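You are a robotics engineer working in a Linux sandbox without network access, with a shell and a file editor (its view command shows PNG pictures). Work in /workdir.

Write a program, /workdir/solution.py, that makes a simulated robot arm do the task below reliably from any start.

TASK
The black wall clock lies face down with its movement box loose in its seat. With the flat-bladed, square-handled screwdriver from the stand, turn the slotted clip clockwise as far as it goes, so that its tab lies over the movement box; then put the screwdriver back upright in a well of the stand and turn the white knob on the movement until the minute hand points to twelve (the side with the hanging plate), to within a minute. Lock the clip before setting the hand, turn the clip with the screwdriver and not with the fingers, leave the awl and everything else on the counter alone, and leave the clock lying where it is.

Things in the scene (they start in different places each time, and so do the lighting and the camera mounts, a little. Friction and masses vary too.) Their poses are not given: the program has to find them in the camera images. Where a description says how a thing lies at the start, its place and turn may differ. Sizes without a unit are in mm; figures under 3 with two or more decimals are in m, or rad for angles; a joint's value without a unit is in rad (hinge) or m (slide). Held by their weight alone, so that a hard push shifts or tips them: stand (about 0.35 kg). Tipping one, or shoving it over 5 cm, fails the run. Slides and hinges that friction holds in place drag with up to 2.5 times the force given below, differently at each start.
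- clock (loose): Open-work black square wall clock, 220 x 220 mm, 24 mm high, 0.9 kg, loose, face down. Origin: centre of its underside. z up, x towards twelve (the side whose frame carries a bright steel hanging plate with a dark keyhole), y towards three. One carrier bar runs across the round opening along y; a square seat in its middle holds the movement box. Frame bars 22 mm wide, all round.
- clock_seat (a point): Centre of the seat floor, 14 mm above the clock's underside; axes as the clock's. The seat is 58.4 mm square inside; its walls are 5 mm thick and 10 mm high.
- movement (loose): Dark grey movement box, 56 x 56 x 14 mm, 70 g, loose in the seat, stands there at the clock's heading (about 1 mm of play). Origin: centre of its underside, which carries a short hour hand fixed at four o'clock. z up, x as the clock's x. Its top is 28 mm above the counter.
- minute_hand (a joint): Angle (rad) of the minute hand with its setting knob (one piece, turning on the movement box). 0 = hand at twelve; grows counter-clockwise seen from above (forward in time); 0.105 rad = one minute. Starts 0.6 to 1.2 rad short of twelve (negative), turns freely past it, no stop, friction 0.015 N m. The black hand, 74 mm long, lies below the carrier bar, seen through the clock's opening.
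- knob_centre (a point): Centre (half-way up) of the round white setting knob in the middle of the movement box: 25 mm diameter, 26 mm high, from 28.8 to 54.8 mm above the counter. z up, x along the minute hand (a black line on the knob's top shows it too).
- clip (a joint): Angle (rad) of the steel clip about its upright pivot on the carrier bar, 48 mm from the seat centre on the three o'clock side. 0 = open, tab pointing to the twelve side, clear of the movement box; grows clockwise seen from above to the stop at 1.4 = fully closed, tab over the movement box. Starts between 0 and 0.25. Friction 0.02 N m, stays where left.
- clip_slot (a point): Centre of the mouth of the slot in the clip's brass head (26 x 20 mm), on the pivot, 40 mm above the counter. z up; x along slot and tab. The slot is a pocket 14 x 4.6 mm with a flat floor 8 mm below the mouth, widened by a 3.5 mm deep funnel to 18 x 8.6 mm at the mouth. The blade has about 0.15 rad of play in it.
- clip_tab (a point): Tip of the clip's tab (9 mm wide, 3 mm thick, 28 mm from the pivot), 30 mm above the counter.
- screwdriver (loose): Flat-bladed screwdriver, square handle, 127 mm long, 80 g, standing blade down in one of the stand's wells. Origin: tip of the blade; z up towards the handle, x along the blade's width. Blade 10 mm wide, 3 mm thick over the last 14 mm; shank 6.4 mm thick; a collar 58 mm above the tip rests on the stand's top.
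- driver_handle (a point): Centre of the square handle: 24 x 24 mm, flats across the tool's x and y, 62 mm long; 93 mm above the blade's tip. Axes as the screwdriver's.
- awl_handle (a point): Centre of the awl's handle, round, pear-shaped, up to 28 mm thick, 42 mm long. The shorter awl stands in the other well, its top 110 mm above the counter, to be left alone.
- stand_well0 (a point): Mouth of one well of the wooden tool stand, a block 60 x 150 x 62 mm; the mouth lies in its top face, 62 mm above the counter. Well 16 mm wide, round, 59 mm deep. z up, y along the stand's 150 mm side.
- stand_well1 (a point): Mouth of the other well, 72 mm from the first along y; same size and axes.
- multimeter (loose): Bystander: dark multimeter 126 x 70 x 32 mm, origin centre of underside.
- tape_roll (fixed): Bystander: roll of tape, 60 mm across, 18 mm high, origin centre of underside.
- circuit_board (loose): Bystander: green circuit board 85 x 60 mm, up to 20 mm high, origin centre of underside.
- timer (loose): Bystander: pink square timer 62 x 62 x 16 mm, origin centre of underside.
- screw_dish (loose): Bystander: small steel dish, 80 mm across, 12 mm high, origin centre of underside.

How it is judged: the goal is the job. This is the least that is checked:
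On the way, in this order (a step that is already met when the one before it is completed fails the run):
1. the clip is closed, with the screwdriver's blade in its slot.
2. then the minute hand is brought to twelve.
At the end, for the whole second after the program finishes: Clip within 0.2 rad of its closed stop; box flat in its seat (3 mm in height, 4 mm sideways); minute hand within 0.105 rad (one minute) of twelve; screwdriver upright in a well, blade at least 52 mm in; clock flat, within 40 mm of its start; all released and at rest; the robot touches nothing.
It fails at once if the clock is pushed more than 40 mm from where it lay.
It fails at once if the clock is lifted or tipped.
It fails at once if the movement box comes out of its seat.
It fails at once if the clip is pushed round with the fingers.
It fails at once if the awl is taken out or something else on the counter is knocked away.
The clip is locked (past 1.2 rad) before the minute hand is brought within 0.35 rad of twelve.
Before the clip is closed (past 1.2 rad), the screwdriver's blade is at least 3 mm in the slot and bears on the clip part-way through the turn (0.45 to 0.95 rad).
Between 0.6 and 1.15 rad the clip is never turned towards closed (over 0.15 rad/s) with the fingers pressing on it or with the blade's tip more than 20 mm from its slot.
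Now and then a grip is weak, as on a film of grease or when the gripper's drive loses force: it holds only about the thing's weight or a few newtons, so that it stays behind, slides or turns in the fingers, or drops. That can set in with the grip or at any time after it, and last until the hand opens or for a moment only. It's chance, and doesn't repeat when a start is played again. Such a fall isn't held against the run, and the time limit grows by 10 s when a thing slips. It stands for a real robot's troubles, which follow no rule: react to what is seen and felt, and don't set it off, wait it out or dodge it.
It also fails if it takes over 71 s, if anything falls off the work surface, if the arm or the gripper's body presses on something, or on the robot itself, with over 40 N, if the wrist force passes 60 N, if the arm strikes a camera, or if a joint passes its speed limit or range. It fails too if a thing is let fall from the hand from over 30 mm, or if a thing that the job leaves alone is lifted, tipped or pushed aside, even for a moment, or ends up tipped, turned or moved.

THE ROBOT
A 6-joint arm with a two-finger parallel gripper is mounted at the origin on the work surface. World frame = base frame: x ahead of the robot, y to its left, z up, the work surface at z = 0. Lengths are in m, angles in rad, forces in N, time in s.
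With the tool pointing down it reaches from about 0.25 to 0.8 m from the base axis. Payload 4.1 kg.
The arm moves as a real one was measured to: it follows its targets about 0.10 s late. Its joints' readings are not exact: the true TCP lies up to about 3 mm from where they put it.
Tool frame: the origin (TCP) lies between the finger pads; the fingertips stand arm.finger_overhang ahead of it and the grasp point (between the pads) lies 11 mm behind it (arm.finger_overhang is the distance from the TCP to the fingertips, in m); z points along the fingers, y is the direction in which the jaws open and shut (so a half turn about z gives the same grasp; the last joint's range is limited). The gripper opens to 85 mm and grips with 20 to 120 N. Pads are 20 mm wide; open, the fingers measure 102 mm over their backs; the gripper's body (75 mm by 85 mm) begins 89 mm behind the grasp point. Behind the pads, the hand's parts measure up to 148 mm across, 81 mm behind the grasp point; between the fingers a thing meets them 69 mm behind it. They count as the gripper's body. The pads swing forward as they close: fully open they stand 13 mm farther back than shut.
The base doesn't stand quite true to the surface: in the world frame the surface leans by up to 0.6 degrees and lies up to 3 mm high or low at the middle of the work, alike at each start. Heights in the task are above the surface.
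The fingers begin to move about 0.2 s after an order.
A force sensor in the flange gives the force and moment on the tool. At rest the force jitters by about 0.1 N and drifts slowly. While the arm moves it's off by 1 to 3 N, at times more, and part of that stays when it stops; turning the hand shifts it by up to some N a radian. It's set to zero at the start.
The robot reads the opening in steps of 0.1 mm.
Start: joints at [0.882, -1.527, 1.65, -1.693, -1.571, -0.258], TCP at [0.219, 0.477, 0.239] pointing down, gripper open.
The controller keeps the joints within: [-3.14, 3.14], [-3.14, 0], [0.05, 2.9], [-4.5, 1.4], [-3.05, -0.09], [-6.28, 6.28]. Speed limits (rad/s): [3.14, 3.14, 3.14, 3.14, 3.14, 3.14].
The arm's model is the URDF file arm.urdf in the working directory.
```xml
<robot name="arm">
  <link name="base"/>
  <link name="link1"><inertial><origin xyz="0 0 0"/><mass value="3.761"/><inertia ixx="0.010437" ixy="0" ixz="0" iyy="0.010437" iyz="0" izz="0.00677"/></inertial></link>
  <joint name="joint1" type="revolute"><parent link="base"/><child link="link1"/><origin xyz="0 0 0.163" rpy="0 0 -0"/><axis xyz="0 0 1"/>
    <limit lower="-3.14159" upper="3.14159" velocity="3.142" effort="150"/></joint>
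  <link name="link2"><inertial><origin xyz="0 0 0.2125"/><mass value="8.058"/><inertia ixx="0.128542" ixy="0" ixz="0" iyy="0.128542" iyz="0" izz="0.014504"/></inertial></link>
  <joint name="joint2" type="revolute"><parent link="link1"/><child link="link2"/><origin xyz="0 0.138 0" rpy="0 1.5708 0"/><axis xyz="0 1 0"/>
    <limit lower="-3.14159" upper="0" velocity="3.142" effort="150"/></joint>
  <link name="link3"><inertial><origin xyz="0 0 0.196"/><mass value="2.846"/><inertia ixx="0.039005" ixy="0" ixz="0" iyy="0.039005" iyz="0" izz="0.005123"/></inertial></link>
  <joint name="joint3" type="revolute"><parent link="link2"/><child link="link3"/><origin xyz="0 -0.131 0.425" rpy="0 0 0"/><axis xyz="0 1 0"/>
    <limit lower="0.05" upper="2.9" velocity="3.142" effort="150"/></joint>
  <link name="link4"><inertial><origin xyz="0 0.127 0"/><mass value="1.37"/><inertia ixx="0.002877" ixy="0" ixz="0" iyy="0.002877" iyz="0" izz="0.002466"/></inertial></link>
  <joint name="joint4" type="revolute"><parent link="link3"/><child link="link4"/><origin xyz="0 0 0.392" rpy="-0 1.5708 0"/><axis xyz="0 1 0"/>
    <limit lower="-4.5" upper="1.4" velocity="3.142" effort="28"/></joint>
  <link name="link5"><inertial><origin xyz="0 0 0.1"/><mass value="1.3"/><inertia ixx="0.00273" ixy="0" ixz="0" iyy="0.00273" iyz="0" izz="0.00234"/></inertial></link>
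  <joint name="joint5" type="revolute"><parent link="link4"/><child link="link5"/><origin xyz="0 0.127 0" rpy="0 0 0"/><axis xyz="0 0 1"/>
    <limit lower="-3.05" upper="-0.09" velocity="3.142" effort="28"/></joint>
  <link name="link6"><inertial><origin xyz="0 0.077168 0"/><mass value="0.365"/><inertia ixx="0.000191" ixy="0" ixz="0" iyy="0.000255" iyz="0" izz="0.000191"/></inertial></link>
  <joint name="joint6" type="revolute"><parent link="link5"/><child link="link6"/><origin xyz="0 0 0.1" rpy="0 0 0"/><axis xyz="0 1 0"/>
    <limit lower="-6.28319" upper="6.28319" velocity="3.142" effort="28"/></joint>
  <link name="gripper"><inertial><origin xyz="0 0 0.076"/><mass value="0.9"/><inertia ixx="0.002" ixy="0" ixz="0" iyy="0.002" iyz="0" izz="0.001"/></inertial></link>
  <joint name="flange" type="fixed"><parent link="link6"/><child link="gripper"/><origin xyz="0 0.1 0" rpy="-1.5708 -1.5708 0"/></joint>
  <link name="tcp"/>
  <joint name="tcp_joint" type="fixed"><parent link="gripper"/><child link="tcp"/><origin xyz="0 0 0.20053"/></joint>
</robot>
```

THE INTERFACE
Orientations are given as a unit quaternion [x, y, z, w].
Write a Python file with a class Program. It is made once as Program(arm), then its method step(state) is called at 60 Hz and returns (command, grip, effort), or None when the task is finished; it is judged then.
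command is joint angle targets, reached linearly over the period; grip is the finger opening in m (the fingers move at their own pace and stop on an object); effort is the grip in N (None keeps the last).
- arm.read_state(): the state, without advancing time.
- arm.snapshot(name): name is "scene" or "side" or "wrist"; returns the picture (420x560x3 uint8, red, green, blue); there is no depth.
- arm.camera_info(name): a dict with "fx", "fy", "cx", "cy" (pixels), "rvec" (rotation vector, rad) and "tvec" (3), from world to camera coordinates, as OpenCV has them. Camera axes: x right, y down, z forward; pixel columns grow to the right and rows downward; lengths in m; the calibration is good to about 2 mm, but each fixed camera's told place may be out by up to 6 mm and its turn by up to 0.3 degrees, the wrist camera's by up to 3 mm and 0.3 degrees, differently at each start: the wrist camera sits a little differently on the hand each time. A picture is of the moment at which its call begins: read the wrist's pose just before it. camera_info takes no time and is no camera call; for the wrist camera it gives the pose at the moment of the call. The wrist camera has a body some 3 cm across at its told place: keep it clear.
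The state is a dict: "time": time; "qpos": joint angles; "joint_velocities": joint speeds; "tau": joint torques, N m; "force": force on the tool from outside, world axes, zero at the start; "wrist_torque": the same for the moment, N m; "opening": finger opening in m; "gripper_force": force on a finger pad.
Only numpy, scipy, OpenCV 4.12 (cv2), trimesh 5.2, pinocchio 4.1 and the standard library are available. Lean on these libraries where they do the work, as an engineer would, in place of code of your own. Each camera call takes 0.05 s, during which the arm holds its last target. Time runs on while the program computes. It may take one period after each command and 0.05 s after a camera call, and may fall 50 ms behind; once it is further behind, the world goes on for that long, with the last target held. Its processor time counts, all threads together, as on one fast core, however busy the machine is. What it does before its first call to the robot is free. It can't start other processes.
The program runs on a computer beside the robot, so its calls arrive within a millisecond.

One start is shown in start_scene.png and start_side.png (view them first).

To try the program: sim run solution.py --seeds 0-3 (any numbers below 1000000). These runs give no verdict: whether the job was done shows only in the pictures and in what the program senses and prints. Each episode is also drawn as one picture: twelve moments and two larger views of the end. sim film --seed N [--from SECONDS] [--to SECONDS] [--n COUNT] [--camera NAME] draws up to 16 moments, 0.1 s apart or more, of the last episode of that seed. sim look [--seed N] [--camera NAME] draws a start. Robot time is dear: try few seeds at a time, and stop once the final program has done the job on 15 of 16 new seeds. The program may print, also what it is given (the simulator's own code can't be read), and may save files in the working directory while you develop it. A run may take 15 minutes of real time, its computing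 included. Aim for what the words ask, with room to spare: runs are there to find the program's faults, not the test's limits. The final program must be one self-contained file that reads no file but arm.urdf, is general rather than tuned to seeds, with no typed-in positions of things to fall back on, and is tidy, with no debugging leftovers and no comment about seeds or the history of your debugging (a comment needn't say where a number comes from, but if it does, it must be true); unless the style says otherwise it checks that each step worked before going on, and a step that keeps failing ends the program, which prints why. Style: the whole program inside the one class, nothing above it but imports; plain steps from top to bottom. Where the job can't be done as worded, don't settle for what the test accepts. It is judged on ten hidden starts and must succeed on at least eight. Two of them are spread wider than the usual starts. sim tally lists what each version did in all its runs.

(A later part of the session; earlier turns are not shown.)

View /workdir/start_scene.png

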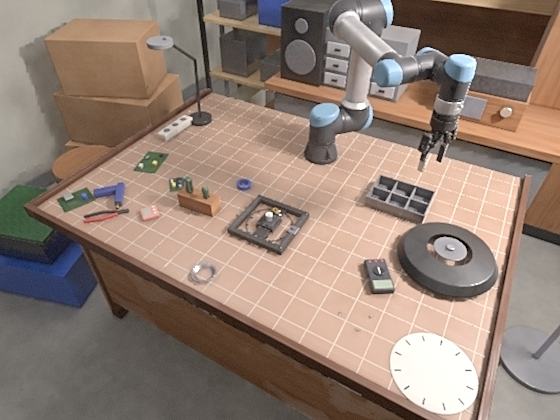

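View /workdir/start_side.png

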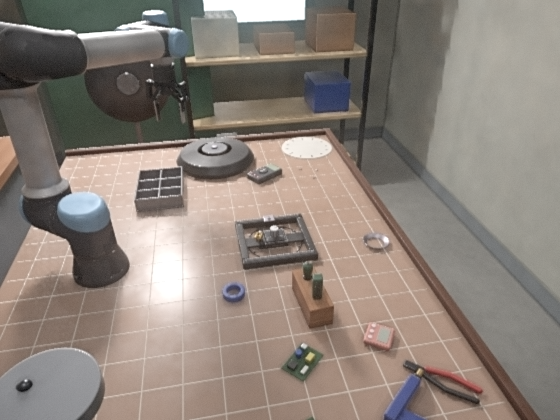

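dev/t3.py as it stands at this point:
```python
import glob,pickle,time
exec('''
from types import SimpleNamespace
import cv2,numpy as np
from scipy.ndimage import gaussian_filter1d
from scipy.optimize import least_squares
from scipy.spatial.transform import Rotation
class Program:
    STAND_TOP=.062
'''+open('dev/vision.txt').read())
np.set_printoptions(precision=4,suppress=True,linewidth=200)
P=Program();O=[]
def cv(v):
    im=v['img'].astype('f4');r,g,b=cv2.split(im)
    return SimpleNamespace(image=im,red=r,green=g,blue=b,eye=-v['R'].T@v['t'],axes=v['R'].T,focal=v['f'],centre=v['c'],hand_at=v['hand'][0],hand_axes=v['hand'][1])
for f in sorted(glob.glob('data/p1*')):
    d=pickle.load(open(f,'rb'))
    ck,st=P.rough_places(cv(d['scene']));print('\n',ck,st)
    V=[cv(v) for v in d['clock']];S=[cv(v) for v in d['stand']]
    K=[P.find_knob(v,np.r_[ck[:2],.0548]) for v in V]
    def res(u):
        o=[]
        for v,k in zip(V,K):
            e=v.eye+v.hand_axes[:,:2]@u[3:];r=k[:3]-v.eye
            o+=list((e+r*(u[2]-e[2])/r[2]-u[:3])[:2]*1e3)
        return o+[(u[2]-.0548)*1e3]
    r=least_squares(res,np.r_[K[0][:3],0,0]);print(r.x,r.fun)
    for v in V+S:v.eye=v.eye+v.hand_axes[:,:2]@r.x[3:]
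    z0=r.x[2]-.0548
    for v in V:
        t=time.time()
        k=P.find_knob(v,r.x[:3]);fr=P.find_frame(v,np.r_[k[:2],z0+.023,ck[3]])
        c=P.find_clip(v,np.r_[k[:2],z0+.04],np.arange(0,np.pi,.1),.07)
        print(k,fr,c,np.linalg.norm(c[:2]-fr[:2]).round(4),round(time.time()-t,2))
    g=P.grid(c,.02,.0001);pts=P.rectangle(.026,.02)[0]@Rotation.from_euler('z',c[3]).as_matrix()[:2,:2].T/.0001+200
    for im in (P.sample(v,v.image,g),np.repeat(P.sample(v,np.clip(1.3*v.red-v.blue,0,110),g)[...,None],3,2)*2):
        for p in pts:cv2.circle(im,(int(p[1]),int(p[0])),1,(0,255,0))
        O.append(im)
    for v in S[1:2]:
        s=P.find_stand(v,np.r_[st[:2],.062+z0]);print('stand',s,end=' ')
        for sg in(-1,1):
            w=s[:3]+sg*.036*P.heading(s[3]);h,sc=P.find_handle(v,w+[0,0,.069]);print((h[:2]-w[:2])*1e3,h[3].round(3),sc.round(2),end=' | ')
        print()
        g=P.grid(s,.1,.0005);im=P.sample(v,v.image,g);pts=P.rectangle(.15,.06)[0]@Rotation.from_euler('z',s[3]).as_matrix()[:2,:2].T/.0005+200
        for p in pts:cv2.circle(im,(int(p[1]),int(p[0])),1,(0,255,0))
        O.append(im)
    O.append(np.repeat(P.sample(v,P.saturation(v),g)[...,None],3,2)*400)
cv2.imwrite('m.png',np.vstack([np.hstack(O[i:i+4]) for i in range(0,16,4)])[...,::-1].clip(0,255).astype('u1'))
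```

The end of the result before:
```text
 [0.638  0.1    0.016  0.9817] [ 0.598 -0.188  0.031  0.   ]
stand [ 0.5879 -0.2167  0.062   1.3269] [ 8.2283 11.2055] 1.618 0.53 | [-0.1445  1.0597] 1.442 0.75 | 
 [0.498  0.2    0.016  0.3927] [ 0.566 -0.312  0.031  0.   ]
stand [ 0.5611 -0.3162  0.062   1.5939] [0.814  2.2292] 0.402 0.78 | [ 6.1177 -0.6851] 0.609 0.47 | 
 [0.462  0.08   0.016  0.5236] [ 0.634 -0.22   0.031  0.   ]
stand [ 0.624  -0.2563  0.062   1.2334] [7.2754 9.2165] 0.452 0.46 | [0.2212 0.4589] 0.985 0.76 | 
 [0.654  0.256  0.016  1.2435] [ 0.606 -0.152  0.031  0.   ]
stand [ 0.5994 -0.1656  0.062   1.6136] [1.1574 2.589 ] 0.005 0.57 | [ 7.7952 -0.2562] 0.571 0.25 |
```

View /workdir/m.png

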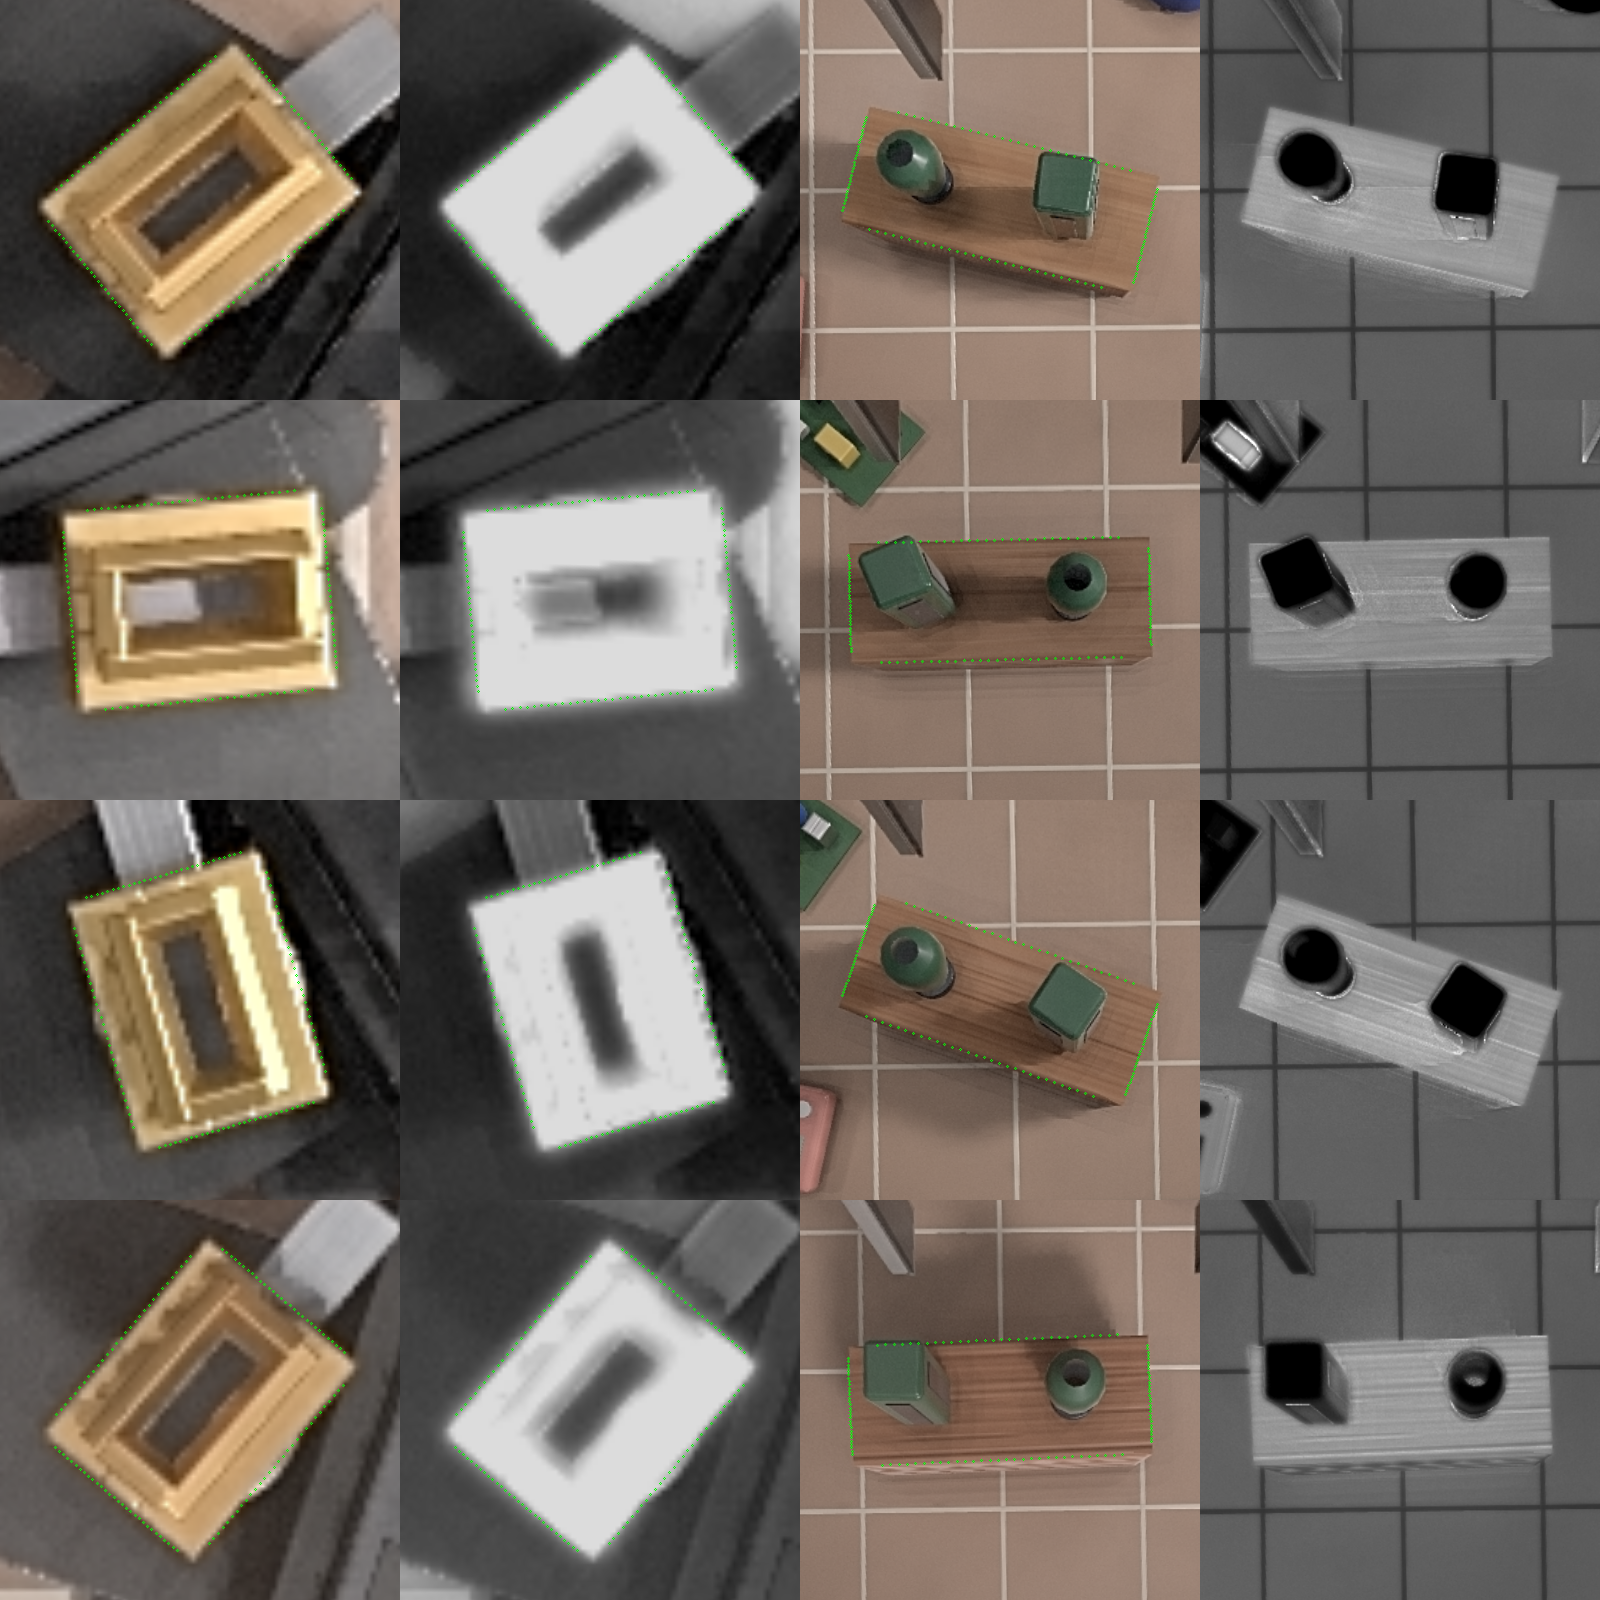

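```bash
cd /workdir; python3 - <<'E'
s=open('dev/vision.txt').read()
s=s.replace("""        warm = np.clip(1.3 * view.red - view.blue, 0, 110)
        return self.fit(view, warm, self.rectangle(0.026, 0.02), pose, 0.0025)[0]""","""        warm = np.minimum(view.red - 0.4 * view.blue, 130)
        return self.fit(view, warm, self.rectangle(0.026, 0.02), pose, 0.0025)[0]""")
s=s.replace("(view.green + 15) / 0.2, 0, 1)","(view.green + 15) / 0.13, 0, 1)")
open('dev/vision.txt','w').write(s)
E
cat > dev/head.txt <<'E'
from types import SimpleNamespace

import cv2
import numpy as np
import pinocchio as pin
from scipy.ndimage import gaussian_filter1d
from scipy.optimize import least_squares
from scipy.spatial.transform import Rotation


class Program:
    PERIOD = 1 / 60
    FRAME_TOP, SLOT_MOUTH, KNOB_TOP, STAND_TOP, HANDLE_TOP = 0.023, 0.040, 0.0548, 0.062, 0.130

    def __init__(self, arm):
        cv2.setNumThreads(1)
        self.arm = arm
        self.model = pin.buildModelFromUrdf("arm.urdf")
        self.data = self.model.createData()
        self.tcp = self.model.getFrameId("tcp")
        self.mount_error = np.zeros(3)
        self.grip, self.effort = 0.085, 40.0
        self.state = arm.read_state()
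        self.joints = np.array(self.state["qpos"])
        at, axes = self.forward(self.joints)
        self.target = np.r_[at, np.arctan2(axes[1, 0], axes[0, 0]), 0.0]
        self.script = self.job()

    def step(self, state):
        self.state = state
        try:
            next(self.script)
        except StopIteration:
            return None
        except RuntimeError as reason:
            print(f"Giving up: {reason}.")
            return None
        return self.joints, self.grip, self.effort

    def job(self):
        clock, stand = self.rough_places(self.picture("scene"))
        yield from self.survey_clock(clock)
        yield from self.survey_stand(stand)
        h=self.handle
        self.grip=.05
        yield from self.move([h[0],h[1],h[2]+.02,h[3]])
        yield from self.move([h[0],h[1],h[2]-.045,h[3]],speed=.15)
        self.grip,self.effort=0,60
        yield from self.wait(1.0)
        yield from self.look()
        yield from self.move([h[0],h[1],h[2]-.045+.085,h[3]],speed=.15)
        yield from self.look()
        yield from self.move([h[0],h[1],.22,h[3]],speed=.15)
        yield from self.move([h[0]-.06,h[1],.22,h[3]])
        yield from self.look()
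        yield from self.move([*self.clip[:2],.22,h[3]])
        yield from self.move([*self.clip[:2],self.clip[2]+.082+.015,h[3]])
        yield from self.look()
        yield from self.move([*self.clip[:2],.22,h[3]])
        yield from self.move([h[0],h[1],.22,h[3]])
        yield from self.move([h[0],h[1],h[2]-.045+.006,h[3]],speed=.15)
        yield from self.wait(.3)
        f0=self.state['force'][2]
        for i in range(80):
            self.aim(self.target-[0,0,.008/60,0,0]);yield
            if self.state['force'][2]-f0>3:break
        yield from self.wait(.4)
        self.grip=.05
        yield from self.wait(.8)

    def survey_clock(self, rough):
        bearing = np.arctan2(rough[1], rough[0])
        yield from self.move([rough[0], rough[1], 0.11, bearing + np.pi / 2])
        views = [(yield from self.look())]
        knobs = [self.find_knob(views[0], np.r_[rough[:2], self.KNOB_TOP])]
        frame = self.find_frame(views[0], np.r_[knobs[0][:2], self.FRAME_TOP, rough[3]])
        clip = self.find_clip(views[0], np.r_[frame[:2], self.SLOT_MOUTH], np.arange(0, np.pi, 0.15), 0.07)
        three = np.arctan2(clip[1] - frame[1], clip[0] - frame[0])
        twelve = self.nearest(frame[3], three - np.pi / 2, np.pi / 2)
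        yaw = bearing - np.pi / 2
        for place in (np.r_[knobs[0][:2], 0.11, yaw], self.camera_over(knobs[0], 0.11, yaw)):
            yield from self.move(place)
            views.append((yield from self.look()))
            knobs.append(self.find_knob(views[-1], knobs[0]))

        def misses(unknown):
            return np.ravel([self.on_level(view, knob, unknown[2])[:2] + view.hand_axes[:2, :2] @ unknown[3:] - unknown[:2]
                             for view, knob in zip(views, knobs)]) * 1000
        result = least_squares(misses, np.r_[knobs[0][:3], 0, 0])
        print('cal',result.x,result.fun,[k[3] for k in knobs])
        self.mount_error[:2] = result.x[3:]
        self.knob = result.x[:3]
        counter = self.knob[2] - self.KNOB_TOP
        self.clock = np.r_[self.knob[:2], counter + self.FRAME_TOP, twelve]
        self.clip = np.r_[clip[:2], counter + self.SLOT_MOUTH, twelve]
        yield from self.move(self.camera_over(self.clip, 0.09, yaw))
        view = yield from self.look()
        self.clock = self.find_frame(view, self.clock)
        self.clip = self.find_clip(view, self.clip, self.clock[3] - np.arange(-0.1, 1.55, 0.06))
        print(twelve,self.clock,self.clip,(self.clip[:3]-self.clock[:3]-.048*self.heading(self.clock[3]+np.pi/2))*1e3)

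    def survey_stand(self, rough):
        counter = self.knob[2] - self.KNOB_TOP
        yaw = np.arctan2(rough[1], rough[0])
        yield from self.travel(self.camera_over(rough[:3] + 0.02 * self.heading(yaw), 0.19, yaw), 0.19)
        view = yield from self.look()
        stand = self.find_stand(view, np.r_[rough[:2], counter + self.STAND_TOP])
        wells = [stand[:3] + side * 0.036 * self.heading(stand[3]) for side in (-1, 1)]
        found = [self.find_handle(view, well + [0, 0, self.HANDLE_TOP - self.STAND_TOP]) for well in wells]
        print(stand,found)
        i=int(found[1][1]>found[0][1]);h=found[i][0]
        away=np.arctan2(*(wells[i]-stand[:3])[1::-1])
        yaw=self.nearest(h[3],self.nearest(away,yaw,2*np.pi),np.pi/2)
        yield from self.move(self.camera_over(h, 0.165, yaw))
        view2 = yield from self.look()
        h2,sc=self.find_handle(view2,h)
        s2=self.find_stand(view2,stand)
        r=least_squares(lambda z:(self.on_level(view,h,z[0])-self.on_level(view2,h2,z[0]))[:2]*1e3,[.13])
        r2=least_squares(lambda z:(self.on_level(view,stand,z[0])-self.on_level(view2,s2,z[0]))[:2]*1e3,[.13])
        print(h2,sc,s2,wells[i],r.x,r.fun,r2.x,r2.fun)
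        h2[3]=self.nearest(h2[3],yaw,np.pi/2)
        self.handle=h2

E
cat > dev/motion.txt <<'E'
    # ------------------------------------------------------------------ moving

    def forward(self, joints):
        """Place and axes of the TCP."""
        pin.framesForwardKinematics(self.model, self.data, np.asarray(joints))
        return self.data.oMf[self.tcp].translation.copy(), self.data.oMf[self.tcp].rotation.copy()

    @staticmethod
    def hand_axes(yaw, tilt=0.0):
        """Tool axes: pointing down with x along yaw, then tilted about the jaw axis, fingers towards yaw."""
        return Rotation.from_euler("ZXY", [yaw, np.pi, tilt]).as_matrix()

    def aim(self, target):
        """Set the joint targets for a TCP target (x, y, z, yaw, tilt)."""
        joints, wanted = self.joints.copy(), self.hand_axes(*target[3:])
        for _ in range(3):
            at, axes = self.forward(joints)
            jacobian = pin.computeFrameJacobian(self.model, self.data, joints, self.tcp, pin.LOCAL_WORLD_ALIGNED)
            joints += np.linalg.solve(jacobian, np.r_[target[:3] - at, pin.log3(wanted @ axes.T)])
        self.require(abs(joints - self.joints).max() < 3.0 * self.PERIOD, "a place is out of the arm's reach")
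        self.joints, self.target = joints, target

    def move(self, *places, speed=0.5, until=None):
        """Move smoothly through the places (x, y, z, yaw[, tilt]); True if `until` cut the move short."""
        path = np.array([self.target] + [np.r_[place, 0.0][:5] for place in places])
        legs = np.diff(path, axis=0)
        twist = abs(legs[:, 3] - np.diff(np.arctan2(path[:, 1], path[:, 0])))
        times = np.max([np.linalg.norm(legs[:, :3], axis=1) / speed, twist / 2.4, abs(legs[:, 4]) / 1.2], axis=0)
        times = np.r_[0, np.cumsum(times + 1e-6)]
        ticks = np.arange(-0.3, times[-1] + 0.3 + self.PERIOD, self.PERIOD)
        ramp = np.hanning(21)[1:-1]
        for target in np.transpose([np.convolve(np.interp(ticks, times, column), ramp / ramp.sum(), "valid")
                                    for column in path.T]):
            self.aim(target)
            yield
            if until and until():
                return True
        return False

    def travel(self, place, height, **options):
        """Go up to a safe height, across, and down to the place."""
        place = np.r_[place, 0.0][:5]
        start, end = self.target.copy(), place.copy()
        start[2], end[2] = max(start[2], height), max(end[2], height)
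        return (yield from self.move(start, end, place, **options))

    def wait(self, seconds):
        for _ in range(round(seconds / self.PERIOD)):
            yield

    def look(self):
        """Let the arm catch up, then take a wrist picture."""
        yield from self.wait(0.17)
        return self.picture("wrist")

    def camera_over(self, point, height, yaw):
        """The TCP place that puts the wrist camera straight above a point."""
        info = self.arm.camera_info("wrist")
        at, axes = self.forward(self.arm.read_state()["qpos"])
        eye = Rotation.from_rotvec(np.ravel(info["rvec"])).inv().apply(-np.ravel(info["tvec"]))
        return np.r_[point[:2] - (self.hand_axes(yaw) @ axes.T @ (eye - at))[:2], height, yaw]

    @staticmethod
    def on_level(view, point, height):
        """Where the line of sight through a point passes the given height."""
        return view.eye + (point[:3] - view.eye) * (height - view.eye[2]) / (point[2] - view.eye[2])

    def nearest(self, angle, to, period):
        """The angle, give or take whole periods, that is nearest to another."""
        return to + self.wrap(angle - to, period)

E
cat > dev/rec.txt <<'E'

import pickle,time,traceback
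np.set_printoptions(precision=4,suppress=True,linewidth=200,legacy='1.25')
Base=Program
class Program(Base):
    def __init__(s,arm):
        s.pics=[];s.log=[];super().__init__(arm)
        s.key='%05d'%(abs(arm.camera_info('scene')['tvec'][0])*1e7%1e5);print('KEY',s.key);s.last=''
    def where(s):
        g=s.script;n=[]
        while g is not None and hasattr(g,'gi_code'): n.append(g.gi_code.co_name);g=g.gi_yieldfrom
        return '/'.join(n[1:])
    def picture(s,name):
        v=super().picture(name)
        d={k:x for k,x in vars(v).items() if k not in('red','green','blue')};d['image']=v.image.astype('u1');d['name']=name;d['t']=s.state['time']
        s.pics.append(d);return v
    def dump(s):
        pickle.dump(dict(pics=s.pics,log=s.log,vars={k:v for k,v in vars(s).items() if isinstance(v,(np.ndarray,float))}),open('/workdir/data/r_%s.pkl'%s.key,'wb'))
    def step(s,st):
        try: r=super().step(st)
        except Exception: print(traceback.format_exc());r=None
        s.log.append((st,s.target.copy(),s.forward(st['qpos'])[0],s.grip,s.where()))
        if r is None or 70.5<st['time']<70.52: s.dump()
        return r
E
cat dev/head.txt dev/motion.txt dev/vision.txt dev/rec.txt > dev/run.py; sim run dev/run.py --seeds 0-3 | cut -c1-300
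```

```text
seed 0: ran (20.36 s, 0.29 s of it while the program computed)
  peaks (forces smoothed over 0.04 s; joint_speed as a share of its limit): {'wrist_N': 7.04, 'joint_speed': 0.76}
  printed:
    KEY 22517
    cal [0.4649 0.0799 0.0513 0.0025 0.0001] [-0.0001  0.0002 -0.5706 -0.1298  0.5707  0.1296] [2.926463345723238, 2.8539667499985684, 2.868023680293778]
    -2.6055905227225096 [ 0.4663  0.0789  0.0195 -2.6016] [ 0.4894  0.0381  0.0365 -2.8597] [-1.5065  0.3179 17.    ]
    [ 0.6248 -0.2566  0.0585  1.2337] [(array([ 0.617 , -0.2837,  0.1265,  0.5428]), 0.57093334), (array([ 0.6362, -0.222 ,  0.1265,  0.9779]), 0.8664182)]
    [ 0.6349 -0.2217  0.1265  0.9727] 0.868905 [ 0.6234 -0.2566  0.0585  1.233 ] [ 0.6367 -0.2226  0.0585] [0.1086] [0.0985 0.2113] [0.0402] [0.5274 0.7223]
seed 1: stopped at 17.21 s: the force at the wrist passed 60 N (17.21 s, 0.34 s of it while the program computed)
  peaks (forces smoothed over 0.04 s; joint_speed as a share of its limit): {'wrist_N': 67.15, 'joint_speed': 0.77}
  printed:
    KEY 44891
    cal [0.6487 0.2545 0.0516 0.0022 0.0028] [-0.0001  0.0002 -0.4849 -0.2189  0.485   0.2187] [2.041552474071862, 2.0208597862058424, 2.0293541839026448]
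    -3.459535818612431 [ 0.6493  0.2547  0.0198 -3.4586] [ 0.6335  0.209   0.0368 -3.8422] [-0.8689 -0.0158 17.    ]
    [ 0.5971 -0.1656  0.0588  1.6082] [(array([ 0.6013, -0.2006,  0.1268,  0.0042]), 0.787711), (array([ 0.6014, -0.1324,  0.1268,  0.5312]), 0.28075153)]
    [ 0.6006 -0.2014  0.1268  0.0136] 0.7294276 [ 0.5984 -0.1644  0.0588  1.6102] [ 0.5985 -0.2016  0.0588] [0.1216] [ 0.1645 -0.1081] [0.0686] [-0.3568  0.222 ]
seed 2: ran (20.57 s, 0.28 s of it while the program computed)
  peaks (forces smoothed over 0.04 s; joint_speed as a share of its limit): {'wrist_N': 6.14, 'joint_speed': 0.77}
  printed:
    KEY 12681
    cal [ 0.6286  0.0941  0.0509  0.003  -0.0001] [-0.      0.0001 -0.3816 -0.0785  0.3817  0.0784] [1.9178554946485449, 1.9063119587800252, 1.8990584947279672]
    -3.6933031815800024 [ 0.6295  0.0937  0.0191 -3.6914] [ 0.6037  0.053   0.0361 -4.0174] [-0.7401  0.2361 17.    ]
    [ 0.5882 -0.2179  0.0581  1.3349] [(array([ 0.5837, -0.2459,  0.1261,  0.3944]), 0.6064642), (array([ 0.5961, -0.1819,  0.1261,  1.4487]), 0.83648473)]
    [ 0.5946 -0.1814  0.1261  1.442 ] 0.83379066 [ 0.5872 -0.2174  0.0581  1.3358] [ 0.5966 -0.1829  0.0581] [0.1129] [0.2442 0.3407] [0.0467] [0.1595 0.1851]
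seed 3: ran (21.64 s, 0.33 s of it while the program computed)
  peaks (forces smoothed over 0.04 s; joint_speed as a share of its limit): {'wrist_N': 7.02, 'joint_speed': 0.76}
  printed:
    KEY 15583
    cal [0.4877 0.2068 0.052  0.0008 0.0008] [-0.0001  0.0001 -0.464  -0.2141  0.4641  0.2139] [4.388661989952004, 4.326536875694906, 4.349367454082207]
    -1.1445418904218436 [ 0.4893  0.2068  0.0202 -1.1414] [ 0.5321  0.2263  0.0372 -1.4814] [-0.8401 -0.5084 17.    ]
    [ 0.5615 -0.3161  0.0592  1.5958] [(array([ 0.5623, -0.3515,  0.1272,  0.3979]), 0.89121693), (array([ 0.5631, -0.2839,  0.1272,  0.6159]), 0.5631122)]
    [ 0.5618 -0.3519  0.1272  0.3942] 0.87091494 [ 0.5616 -0.3157  0.0592  1.5957] [ 0.5624 -0.3521  0.0592] [0.1228] [ 0.1984 -0.1425] [0.0626] [ 0.0861 -0.0564]
seed 0 drawn, picture: /workdir/pics/film_16_0.png
seed 1 drawn, picture: /workdir/pics/film_16_1.png
seed 2 drawn, picture: /workdir/pics/film_16_2.png
seed 3 drawn, picture: /workdir/pics/film_16_3.png
4 run
```

```bash
cd /workdir; cat > dev/lg.py <<'E'
import pickle,sys,numpy as np
np.set_printoptions(precision=3,suppress=True,linewidth=220,floatmode='fixed',sign=' ')
d=pickle.load(open(f'data/r_{sys.argv[1]}.pkl','rb'));a,b,n=map(float,sys.argv[2:5])
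for st,tg,p,g,w in [l for l in d['log'] if a<=l[0]['time']<=b][::int(n)]:
    print('%.2f'%st['time'],'p %.1f %.1f %.1f'%tuple(p*1e3),'tz %.1f yaw %.3f'%(tg[2]*1e3,tg[3]),'F %.1f %.1f %.1f'%tuple(st['force']),st['wrist_torque'],'op %.1f gf %.1f'%(st['opening']*1e3,st['gripper_force']),w[-34:])
E
python3 dev/lg.py 44891 9.5 18 8; python3 dev/lg.py 22517 17.3 20 5; python3 -c "
import pickle,cv2,numpy as np
o=[]
for k in '22517 44891 12681 15583'.split():
    P=pickle.load(open(f'data/r_{k}.pkl','rb'))['pics']
    o.append(np.hstack([cv2.resize(p['image'][160:420,180:400],None,fx=1.8,fy=1.8,interpolation=cv2.INTER_CUBIC) for p in P[-4:]]))
cv2.imwrite('m.png',np.vstack(o)[...,::-1])" ; ls data
```

```bash
cd /workdir; sim film --seed 1 --from 10.5 --to 17.2 --n 12 --camera wrist
```

```text
17.31 p 634.9 -221.7 86.0 tz 85.2 yaw 0.973 F 0.5 -0.3 -1.1 [-0.028 -0.034 -0.004] op 22.7 gf 60.4 
17.39 p 634.9 -221.7 85.3 tz 84.6 yaw 0.973 F 1.2 -0.8 -0.8 [-0.028 -0.038  0.005] op 22.7 gf 60.4 
17.48 p 634.9 -221.7 84.7 tz 83.9 yaw 0.973 F 0.7 -0.3 -1.1 [-0.050 -0.021  0.001] op 22.7 gf 60.4 
17.56 p 634.9 -221.7 84.0 tz 83.2 yaw 0.973 F 0.3 -0.8 -1.4 [-0.036 -0.024  0.000] op 22.7 gf 60.4 
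17.64 p 634.9 -221.7 83.3 tz 82.6 yaw 0.973 F 0.7 -0.6 -1.4 [-0.041 -0.017  0.009] op 22.7 gf 60.4 
17.73 p 634.9 -221.7 82.6 tz 81.9 yaw 0.973 F 0.1 -0.1 -1.4 [-0.026 -0.018  0.006] op 22.7 gf 60.4 
17.81 p 634.9 -221.7 82.0 tz 81.2 yaw 0.973 F 0.4 0.1 -1.1 [-0.016 -0.005 -0.003] op 22.7 gf 60.4 
17.89 p 635.0 -221.7 81.6 tz 81.0 yaw 0.973 F -1.0 1.2 5.3 [ 0.237  0.411 -0.011] op 22.7 gf 61.2 wait
17.98 p 635.1 -221.8 81.6 tz 81.0 yaw 0.973 F -1.4 1.2 6.8 [ 0.295  0.558 -0.000] op 22.7 gf 61.3 wait
18.06 p 635.1 -221.8 81.6 tz 81.0 yaw 0.973 F -1.3 0.9 6.3 [ 0.304  0.573 -0.002] op 22.7 gf 61.3 wait
18.14 p 635.1 -221.8 81.6 tz 81.0 yaw 0.973 F -1.3 0.8 6.9 [ 0.309  0.578 -0.000] op 22.7 gf 61.3 wait
18.23 p 635.1 -221.8 81.6 tz 81.0 yaw 0.973 F -1.3 0.8 6.6 [ 0.310  0.584 -0.010] op 22.7 gf 61.3 wait
18.31 p 635.1 -221.8 81.6 tz 81.0 yaw 0.973 F -1.5 0.8 6.9 [ 0.312  0.576  0.001] op 22.7 gf 61.3 wait
18.39 p 635.1 -221.8 81.6 tz 81.0 yaw 0.973 F -1.4 0.8 6.6 [ 0.302  0.582 -0.003] op 22.7 gf 61.3 wait
18.48 p 635.1 -221.8 81.5 tz 81.0 yaw 0.973 F 1.1 -0.0 -0.1 [-0.003 -0.042 -0.000] op 24.1 gf 4.4 wait
18.56 p 634.9 -221.7 81.1 tz 81.0 yaw 0.973 F 0.3 -0.1 0.2 [-0.009 -0.018 -0.008] op 36.1 gf 0.0 wait
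18.64 p 634.9 -221.7 81.0 tz 81.0 yaw 0.973 F 0.3 -0.2 0.4 [-0.019 -0.017 -0.001] op 48.5 gf 0.0 wait
18.73 p 634.9 -221.7 80.9 tz 81.0 yaw 0.973 F 0.6 0.1 0.1 [-0.008 -0.014 -0.003] op 49.9 gf 0.0 wait
18.81 p 634.9 -221.7 80.9 tz 81.0 yaw 0.973 F 0.8 -0.1 0.3 [-0.015 -0.018 -0.001] op 50.1 gf 0.0 wait
18.89 p 634.9 -221.7 80.9 tz 81.0 yaw 0.973 F 0.8 0.1 0.3 [-0.016 -0.027 -0.000] op 50.1 gf 0.0 wait
18.98 p 634.9 -221.7 81.0 tz 81.0 yaw 0.973 F 0.4 -0.2 -0.0 [-0.016 -0.017 -0.014] op 50.1 gf 0.0 wait
19.06 p 634.9 -221.7 81.0 tz 81.0 yaw 0.973 F 0.4 -0.1 0.4 [-0.013 -0.023 -0.004] op 50.1 gf 0.0 
p0_868014433314.pkl
p0_868023997240.pkl
p0_868026058732.pkl
p0_868028461994.pkl
p0_870306220423.pkl
p0_870375665672.pkl
p0_871054740408.pkl
p0_871064073775.pkl
p1_138445067431.pkl
p1_138451645985.pkl
p1_138483963888.pkl
p1_138627433771.pkl
r_12681.pkl
r_15583.pkl
r_22517.pkl
Traceback (most recent call last):
  File "/workdir/dev/lg.py", line 3, in <module>
    d=pickle.load(open(f'data/r_{sys.argv[1]}.pkl','rb'));a,b,n=map(float,sys.argv[2:5])
                  ~~~~^^^^^^^^^^^^^^^^^^^^^^^^^^^^^^^^^^
FileNotFoundError: [Errno 2] No such file or directory: 'data/r_44891.pkl'
Traceback (most recent call last):
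  File "<string>", line 5, in <module>
    P=pickle.load(open(f'data/r_{k}.pkl','rb'))['pics']
                  ~~~~^^^^^^^^^^^^^^^^^^^^^^^^
FileNotFoundError: [Errno 2] No such file or directory: 'data/r_44891.pkl'
```

```text
picture: /workdir/pics/part_0_1.png
```

View /workdir/pics/part_0_1.png

```bash
cd /workdir; python3 dev/lg.py 22517 9.3 14 6; python3 -c "
import pickle,cv2,numpy as np
o=[]
for k in '22517 12681 15583'.split():
    P=pickle.load(open(f'data/r_{k}.pkl','rb'))['pics']
    o.append(np.hstack([cv2.resize(p['image'][180:400,200:380],None,fx=2.3,fy=2.3,interpolation=cv2.INTER_CUBIC) for p in P[-4:]]))
cv2.imwrite('m.png',np.vstack(o)[...,::-1])"
```

View /workdir/m.png

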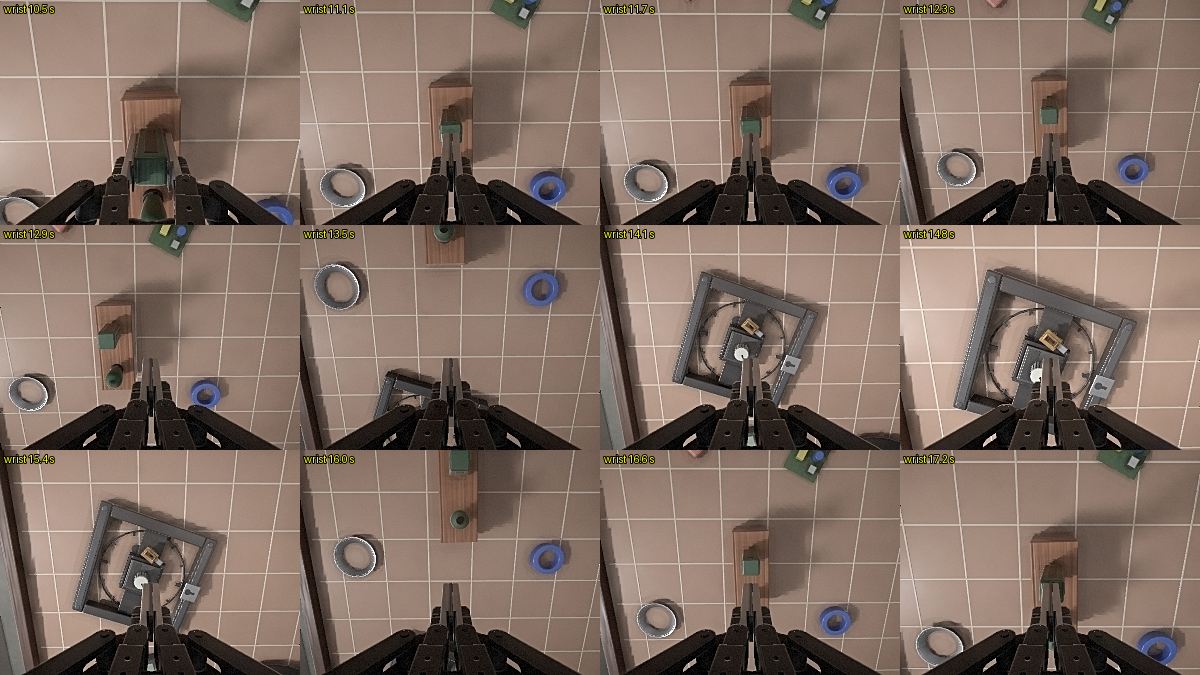

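```text
9.31 p 635.1 -221.8 81.7 tz 81.5 yaw 0.973 F 0.9 -0.5 2.1 [-0.055 -0.114  0.005] op 22.7 gf 60.5 wait
9.41 p 635.1 -221.8 81.7 tz 81.5 yaw 0.973 F 0.8 -0.1 2.1 [-0.050 -0.120 -0.001] op 22.7 gf 60.5 wait
9.51 p 635.1 -221.8 81.7 tz 81.5 yaw 0.973 F 1.0 -0.1 1.9 [-0.063 -0.112 -0.011] op 22.7 gf 60.5 wait
9.61 p 635.1 -221.8 81.7 tz 81.5 yaw 0.973 F 1.0 -0.3 2.0 [-0.049 -0.122  0.003] op 22.7 gf 60.5 wait
9.71 p 635.1 -221.8 81.7 tz 81.5 yaw 0.973 F 1.0 -0.1 1.9 [-0.057 -0.121 -0.001] op 22.7 gf 60.5 wait
9.81 p 635.1 -221.8 81.7 tz 81.5 yaw 0.973 F 0.8 -0.4 2.1 [-0.055 -0.125 -0.001] op 22.7 gf 60.5 wait
9.91 p 635.1 -221.8 81.7 tz 81.5 yaw 0.973 F 0.8 -0.5 2.0 [-0.061 -0.122 -0.000] op 22.7 gf 60.5 look/wait
10.01 p 635.1 -221.8 81.7 tz 81.5 yaw 0.973 F 0.9 -0.4 2.2 [-0.055 -0.125 -0.002] op 22.7 gf 60.5 move
10.16 p 635.1 -221.8 81.7 tz 82.5 yaw 0.973 F 1.2 -0.3 1.5 [-0.096 -0.175 -0.011] op 22.7 gf 60.5 move
10.26 p 634.8 -221.6 82.7 tz 90.0 yaw 0.973 F 0.2 -0.2 -1.7 [-0.025 -0.013 -0.001] op 22.7 gf 60.4 move
10.36 p 634.7 -221.6 89.7 tz 104.0 yaw 0.973 F 0.8 -0.9 -1.9 [-0.032 -0.027 -0.004] op 22.7 gf 60.4 move
10.46 p 634.8 -221.7 102.8 tz 119.0 yaw 0.973 F 1.1 0.2 -1.9 [-0.016 -0.041  0.001] op 22.7 gf 60.4 move
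10.56 p 634.9 -221.7 117.7 tz 134.0 yaw 0.973 F 1.0 -0.1 -0.9 [-0.021 -0.031 -0.006] op 22.7 gf 60.4 move
10.66 p 635.0 -221.7 132.7 tz 148.9 yaw 0.973 F 1.7 -1.1 -0.9 [-0.033 -0.048 -0.013] op 22.7 gf 60.4 move
10.76 p 635.0 -221.7 147.6 tz 161.4 yaw 0.973 F -0.1 -0.8 -0.2 [-0.023 -0.019 -0.002] op 22.7 gf 60.4 move
10.86 p 635.1 -221.8 159.9 tz 166.2 yaw 0.973 F 0.5 -0.3 -0.2 [-0.014 -0.025 -0.004] op 22.7 gf 60.4 move
10.96 p 635.1 -221.8 165.5 tz 166.5 yaw 0.973 F 1.2 -0.0 -1.2 [-0.013 -0.034 -0.010] op 22.7 gf 60.4 look/wait
11.06 p 635.0 -221.7 166.4 tz 166.5 yaw 0.973 F 1.1 -0.5 -1.6 [-0.021 -0.036 -0.004] op 22.7 gf 60.4 look/wait
11.21 p 634.9 -221.7 166.4 tz 166.5 yaw 0.973 F 0.8 -0.1 -1.8 [-0.019 -0.035 -0.001] op 22.7 gf 60.4 move
11.31 p 634.8 -221.7 166.5 tz 169.1 yaw 0.973 F 0.6 -0.2 -2.1 [-0.024 -0.025 -0.009] op 22.7 gf 60.4 move
11.41 p 634.7 -221.6 169.2 tz 179.3 yaw 0.973 F 1.1 -0.7 -2.9 [-0.014 -0.034 -0.005] op 22.7 gf 60.4 move
11.51 p 634.8 -221.6 178.6 tz 194.0 yaw 0.973 F 0.9 -0.1 -2.7 [-0.027 -0.036 -0.011] op 22.7 gf 60.4 move
11.61 p 634.9 -221.7 192.7 tz 208.5 yaw 0.973 F 0.1 -0.4 -1.1 [-0.015 -0.012  0.001] op 22.7 gf 60.4 move
11.71 p 635.0 -221.8 207.0 tz 218.0 yaw 0.973 F 1.0 -0.4 -0.3 [-0.024 -0.051 -0.015] op 22.7 gf 60.4 move
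11.81 p 635.1 -221.8 216.7 tz 220.0 yaw 0.973 F 0.8 -0.2 -0.3 [-0.019 -0.036 -0.011] op 22.7 gf 60.4 move
11.91 p 635.0 -221.8 219.6 tz 220.0 yaw 0.973 F 1.1 -0.3 -0.7 [-0.019 -0.045 -0.007] op 22.7 gf 60.4 move
12.01 p 633.9 -221.7 219.8 tz 220.0 yaw 0.973 F 2.6 -0.7 -1.8 [-0.019 -0.247 -0.013] op 22.7 gf 60.4 move
12.11 p 621.7 -221.7 219.6 tz 220.0 yaw 0.973 F 3.9 -0.2 -0.7 [-0.002 -0.395 -0.018] op 22.7 gf 60.4 move
12.21 p 595.5 -221.8 219.8 tz 220.0 yaw 0.973 F -0.7 -0.9 -0.3 [-0.024  0.199 -0.008] op 22.7 gf 60.4 move
12.31 p 579.0 -221.8 220.3 tz 220.0 yaw 0.973 F -0.8 0.0 -0.7 [-0.005  0.241 -0.011] op 22.7 gf 60.4 look/wait
12.41 p 575.4 -221.8 220.3 tz 220.0 yaw 0.973 F 0.2 -0.0 -0.9 [-0.026  0.017 -0.001] op 22.7 gf 60.4 look/wait
12.56 p 574.9 -221.7 220.0 tz 220.0 yaw 0.973 F 1.1 -0.1 -0.9 [-0.020 -0.025 -0.014] op 22.7 gf 60.4 move
12.66 p 574.8 -221.2 219.9 tz 220.0 yaw 0.973 F 1.9 -1.0 -0.3 [-0.158 -0.093 -0.011] op 22.7 gf 60.4 move
12.76 p 571.7 -212.4 219.7 tz 220.0 yaw 0.973 F 1.7 -3.5 -0.5 [-0.480 -0.185 -0.002] op 22.7 gf 60.4 move
12.86 p 562.0 -182.3 219.6 tz 220.0 yaw 0.973 F 1.0 -2.8 -1.4 [-0.336 -0.122 -0.004] op 22.7 gf 60.4 move
12.96 p 547.8 -137.8 219.9 tz 220.0 yaw 0.973 F 1.3 -1.0 0.2 [-0.056 -0.048 -0.010] op 22.7 gf 60.4 move
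13.06 p 532.4 -90.5 220.1 tz 220.0 yaw 0.973 F 1.0 -0.2 -0.4 [-0.023 -0.045 -0.009] op 22.7 gf 60.4 move
13.16 p 516.8 -43.0 220.1 tz 220.0 yaw 0.973 F 1.3 -0.2 -0.2 [ 0.010 -0.011  0.001] op 22.7 gf 60.4 move
13.26 p 502.2 1.3 220.2 tz 220.0 yaw 0.973 F 0.0 2.3 -0.9 [ 0.308  0.080 -0.009] op 22.7 gf 60.4 move
13.36 p 492.7 29.0 220.2 tz 220.0 yaw 0.973 F 0.4 2.5 -1.0 [ 0.402  0.107 -0.009] op 22.7 gf 60.4 move
13.46 p 489.9 37.1 220.2 tz 219.0 yaw 0.973 F 0.1 0.9 -0.8 [ 0.102  0.026  0.004] op 22.7 gf 60.4 move
13.56 p 489.6 38.0 218.3 tz 203.1 yaw 0.973 F 0.5 -0.3 1.0 [-0.013 -0.022  0.000] op 22.7 gf 60.4 move
13.66 p 490.3 37.9 202.5 tz 164.4 yaw 0.973 F 0.7 -0.2 2.7 [-0.007 -0.021 -0.004] op 22.7 gf 60.4 move
13.76 p 490.0 38.0 167.9 tz 137.8 yaw 0.973 F 0.7 -0.3 -2.1 [-0.025 -0.034 -0.003] op 22.7 gf 60.4 move
13.86 p 488.9 38.1 141.4 tz 133.5 yaw 0.973 F 0.0 -0.0 -3.4 [-0.009 -0.008 -0.003] op 22.7 gf 60.4 move
13.96 p 489.0 38.1 134.2 tz 133.5 yaw 0.973 F -0.5 -0.1 -0.7 [-0.011 -0.020 -0.001] op 22.7 gf 60.4 look/wait
```

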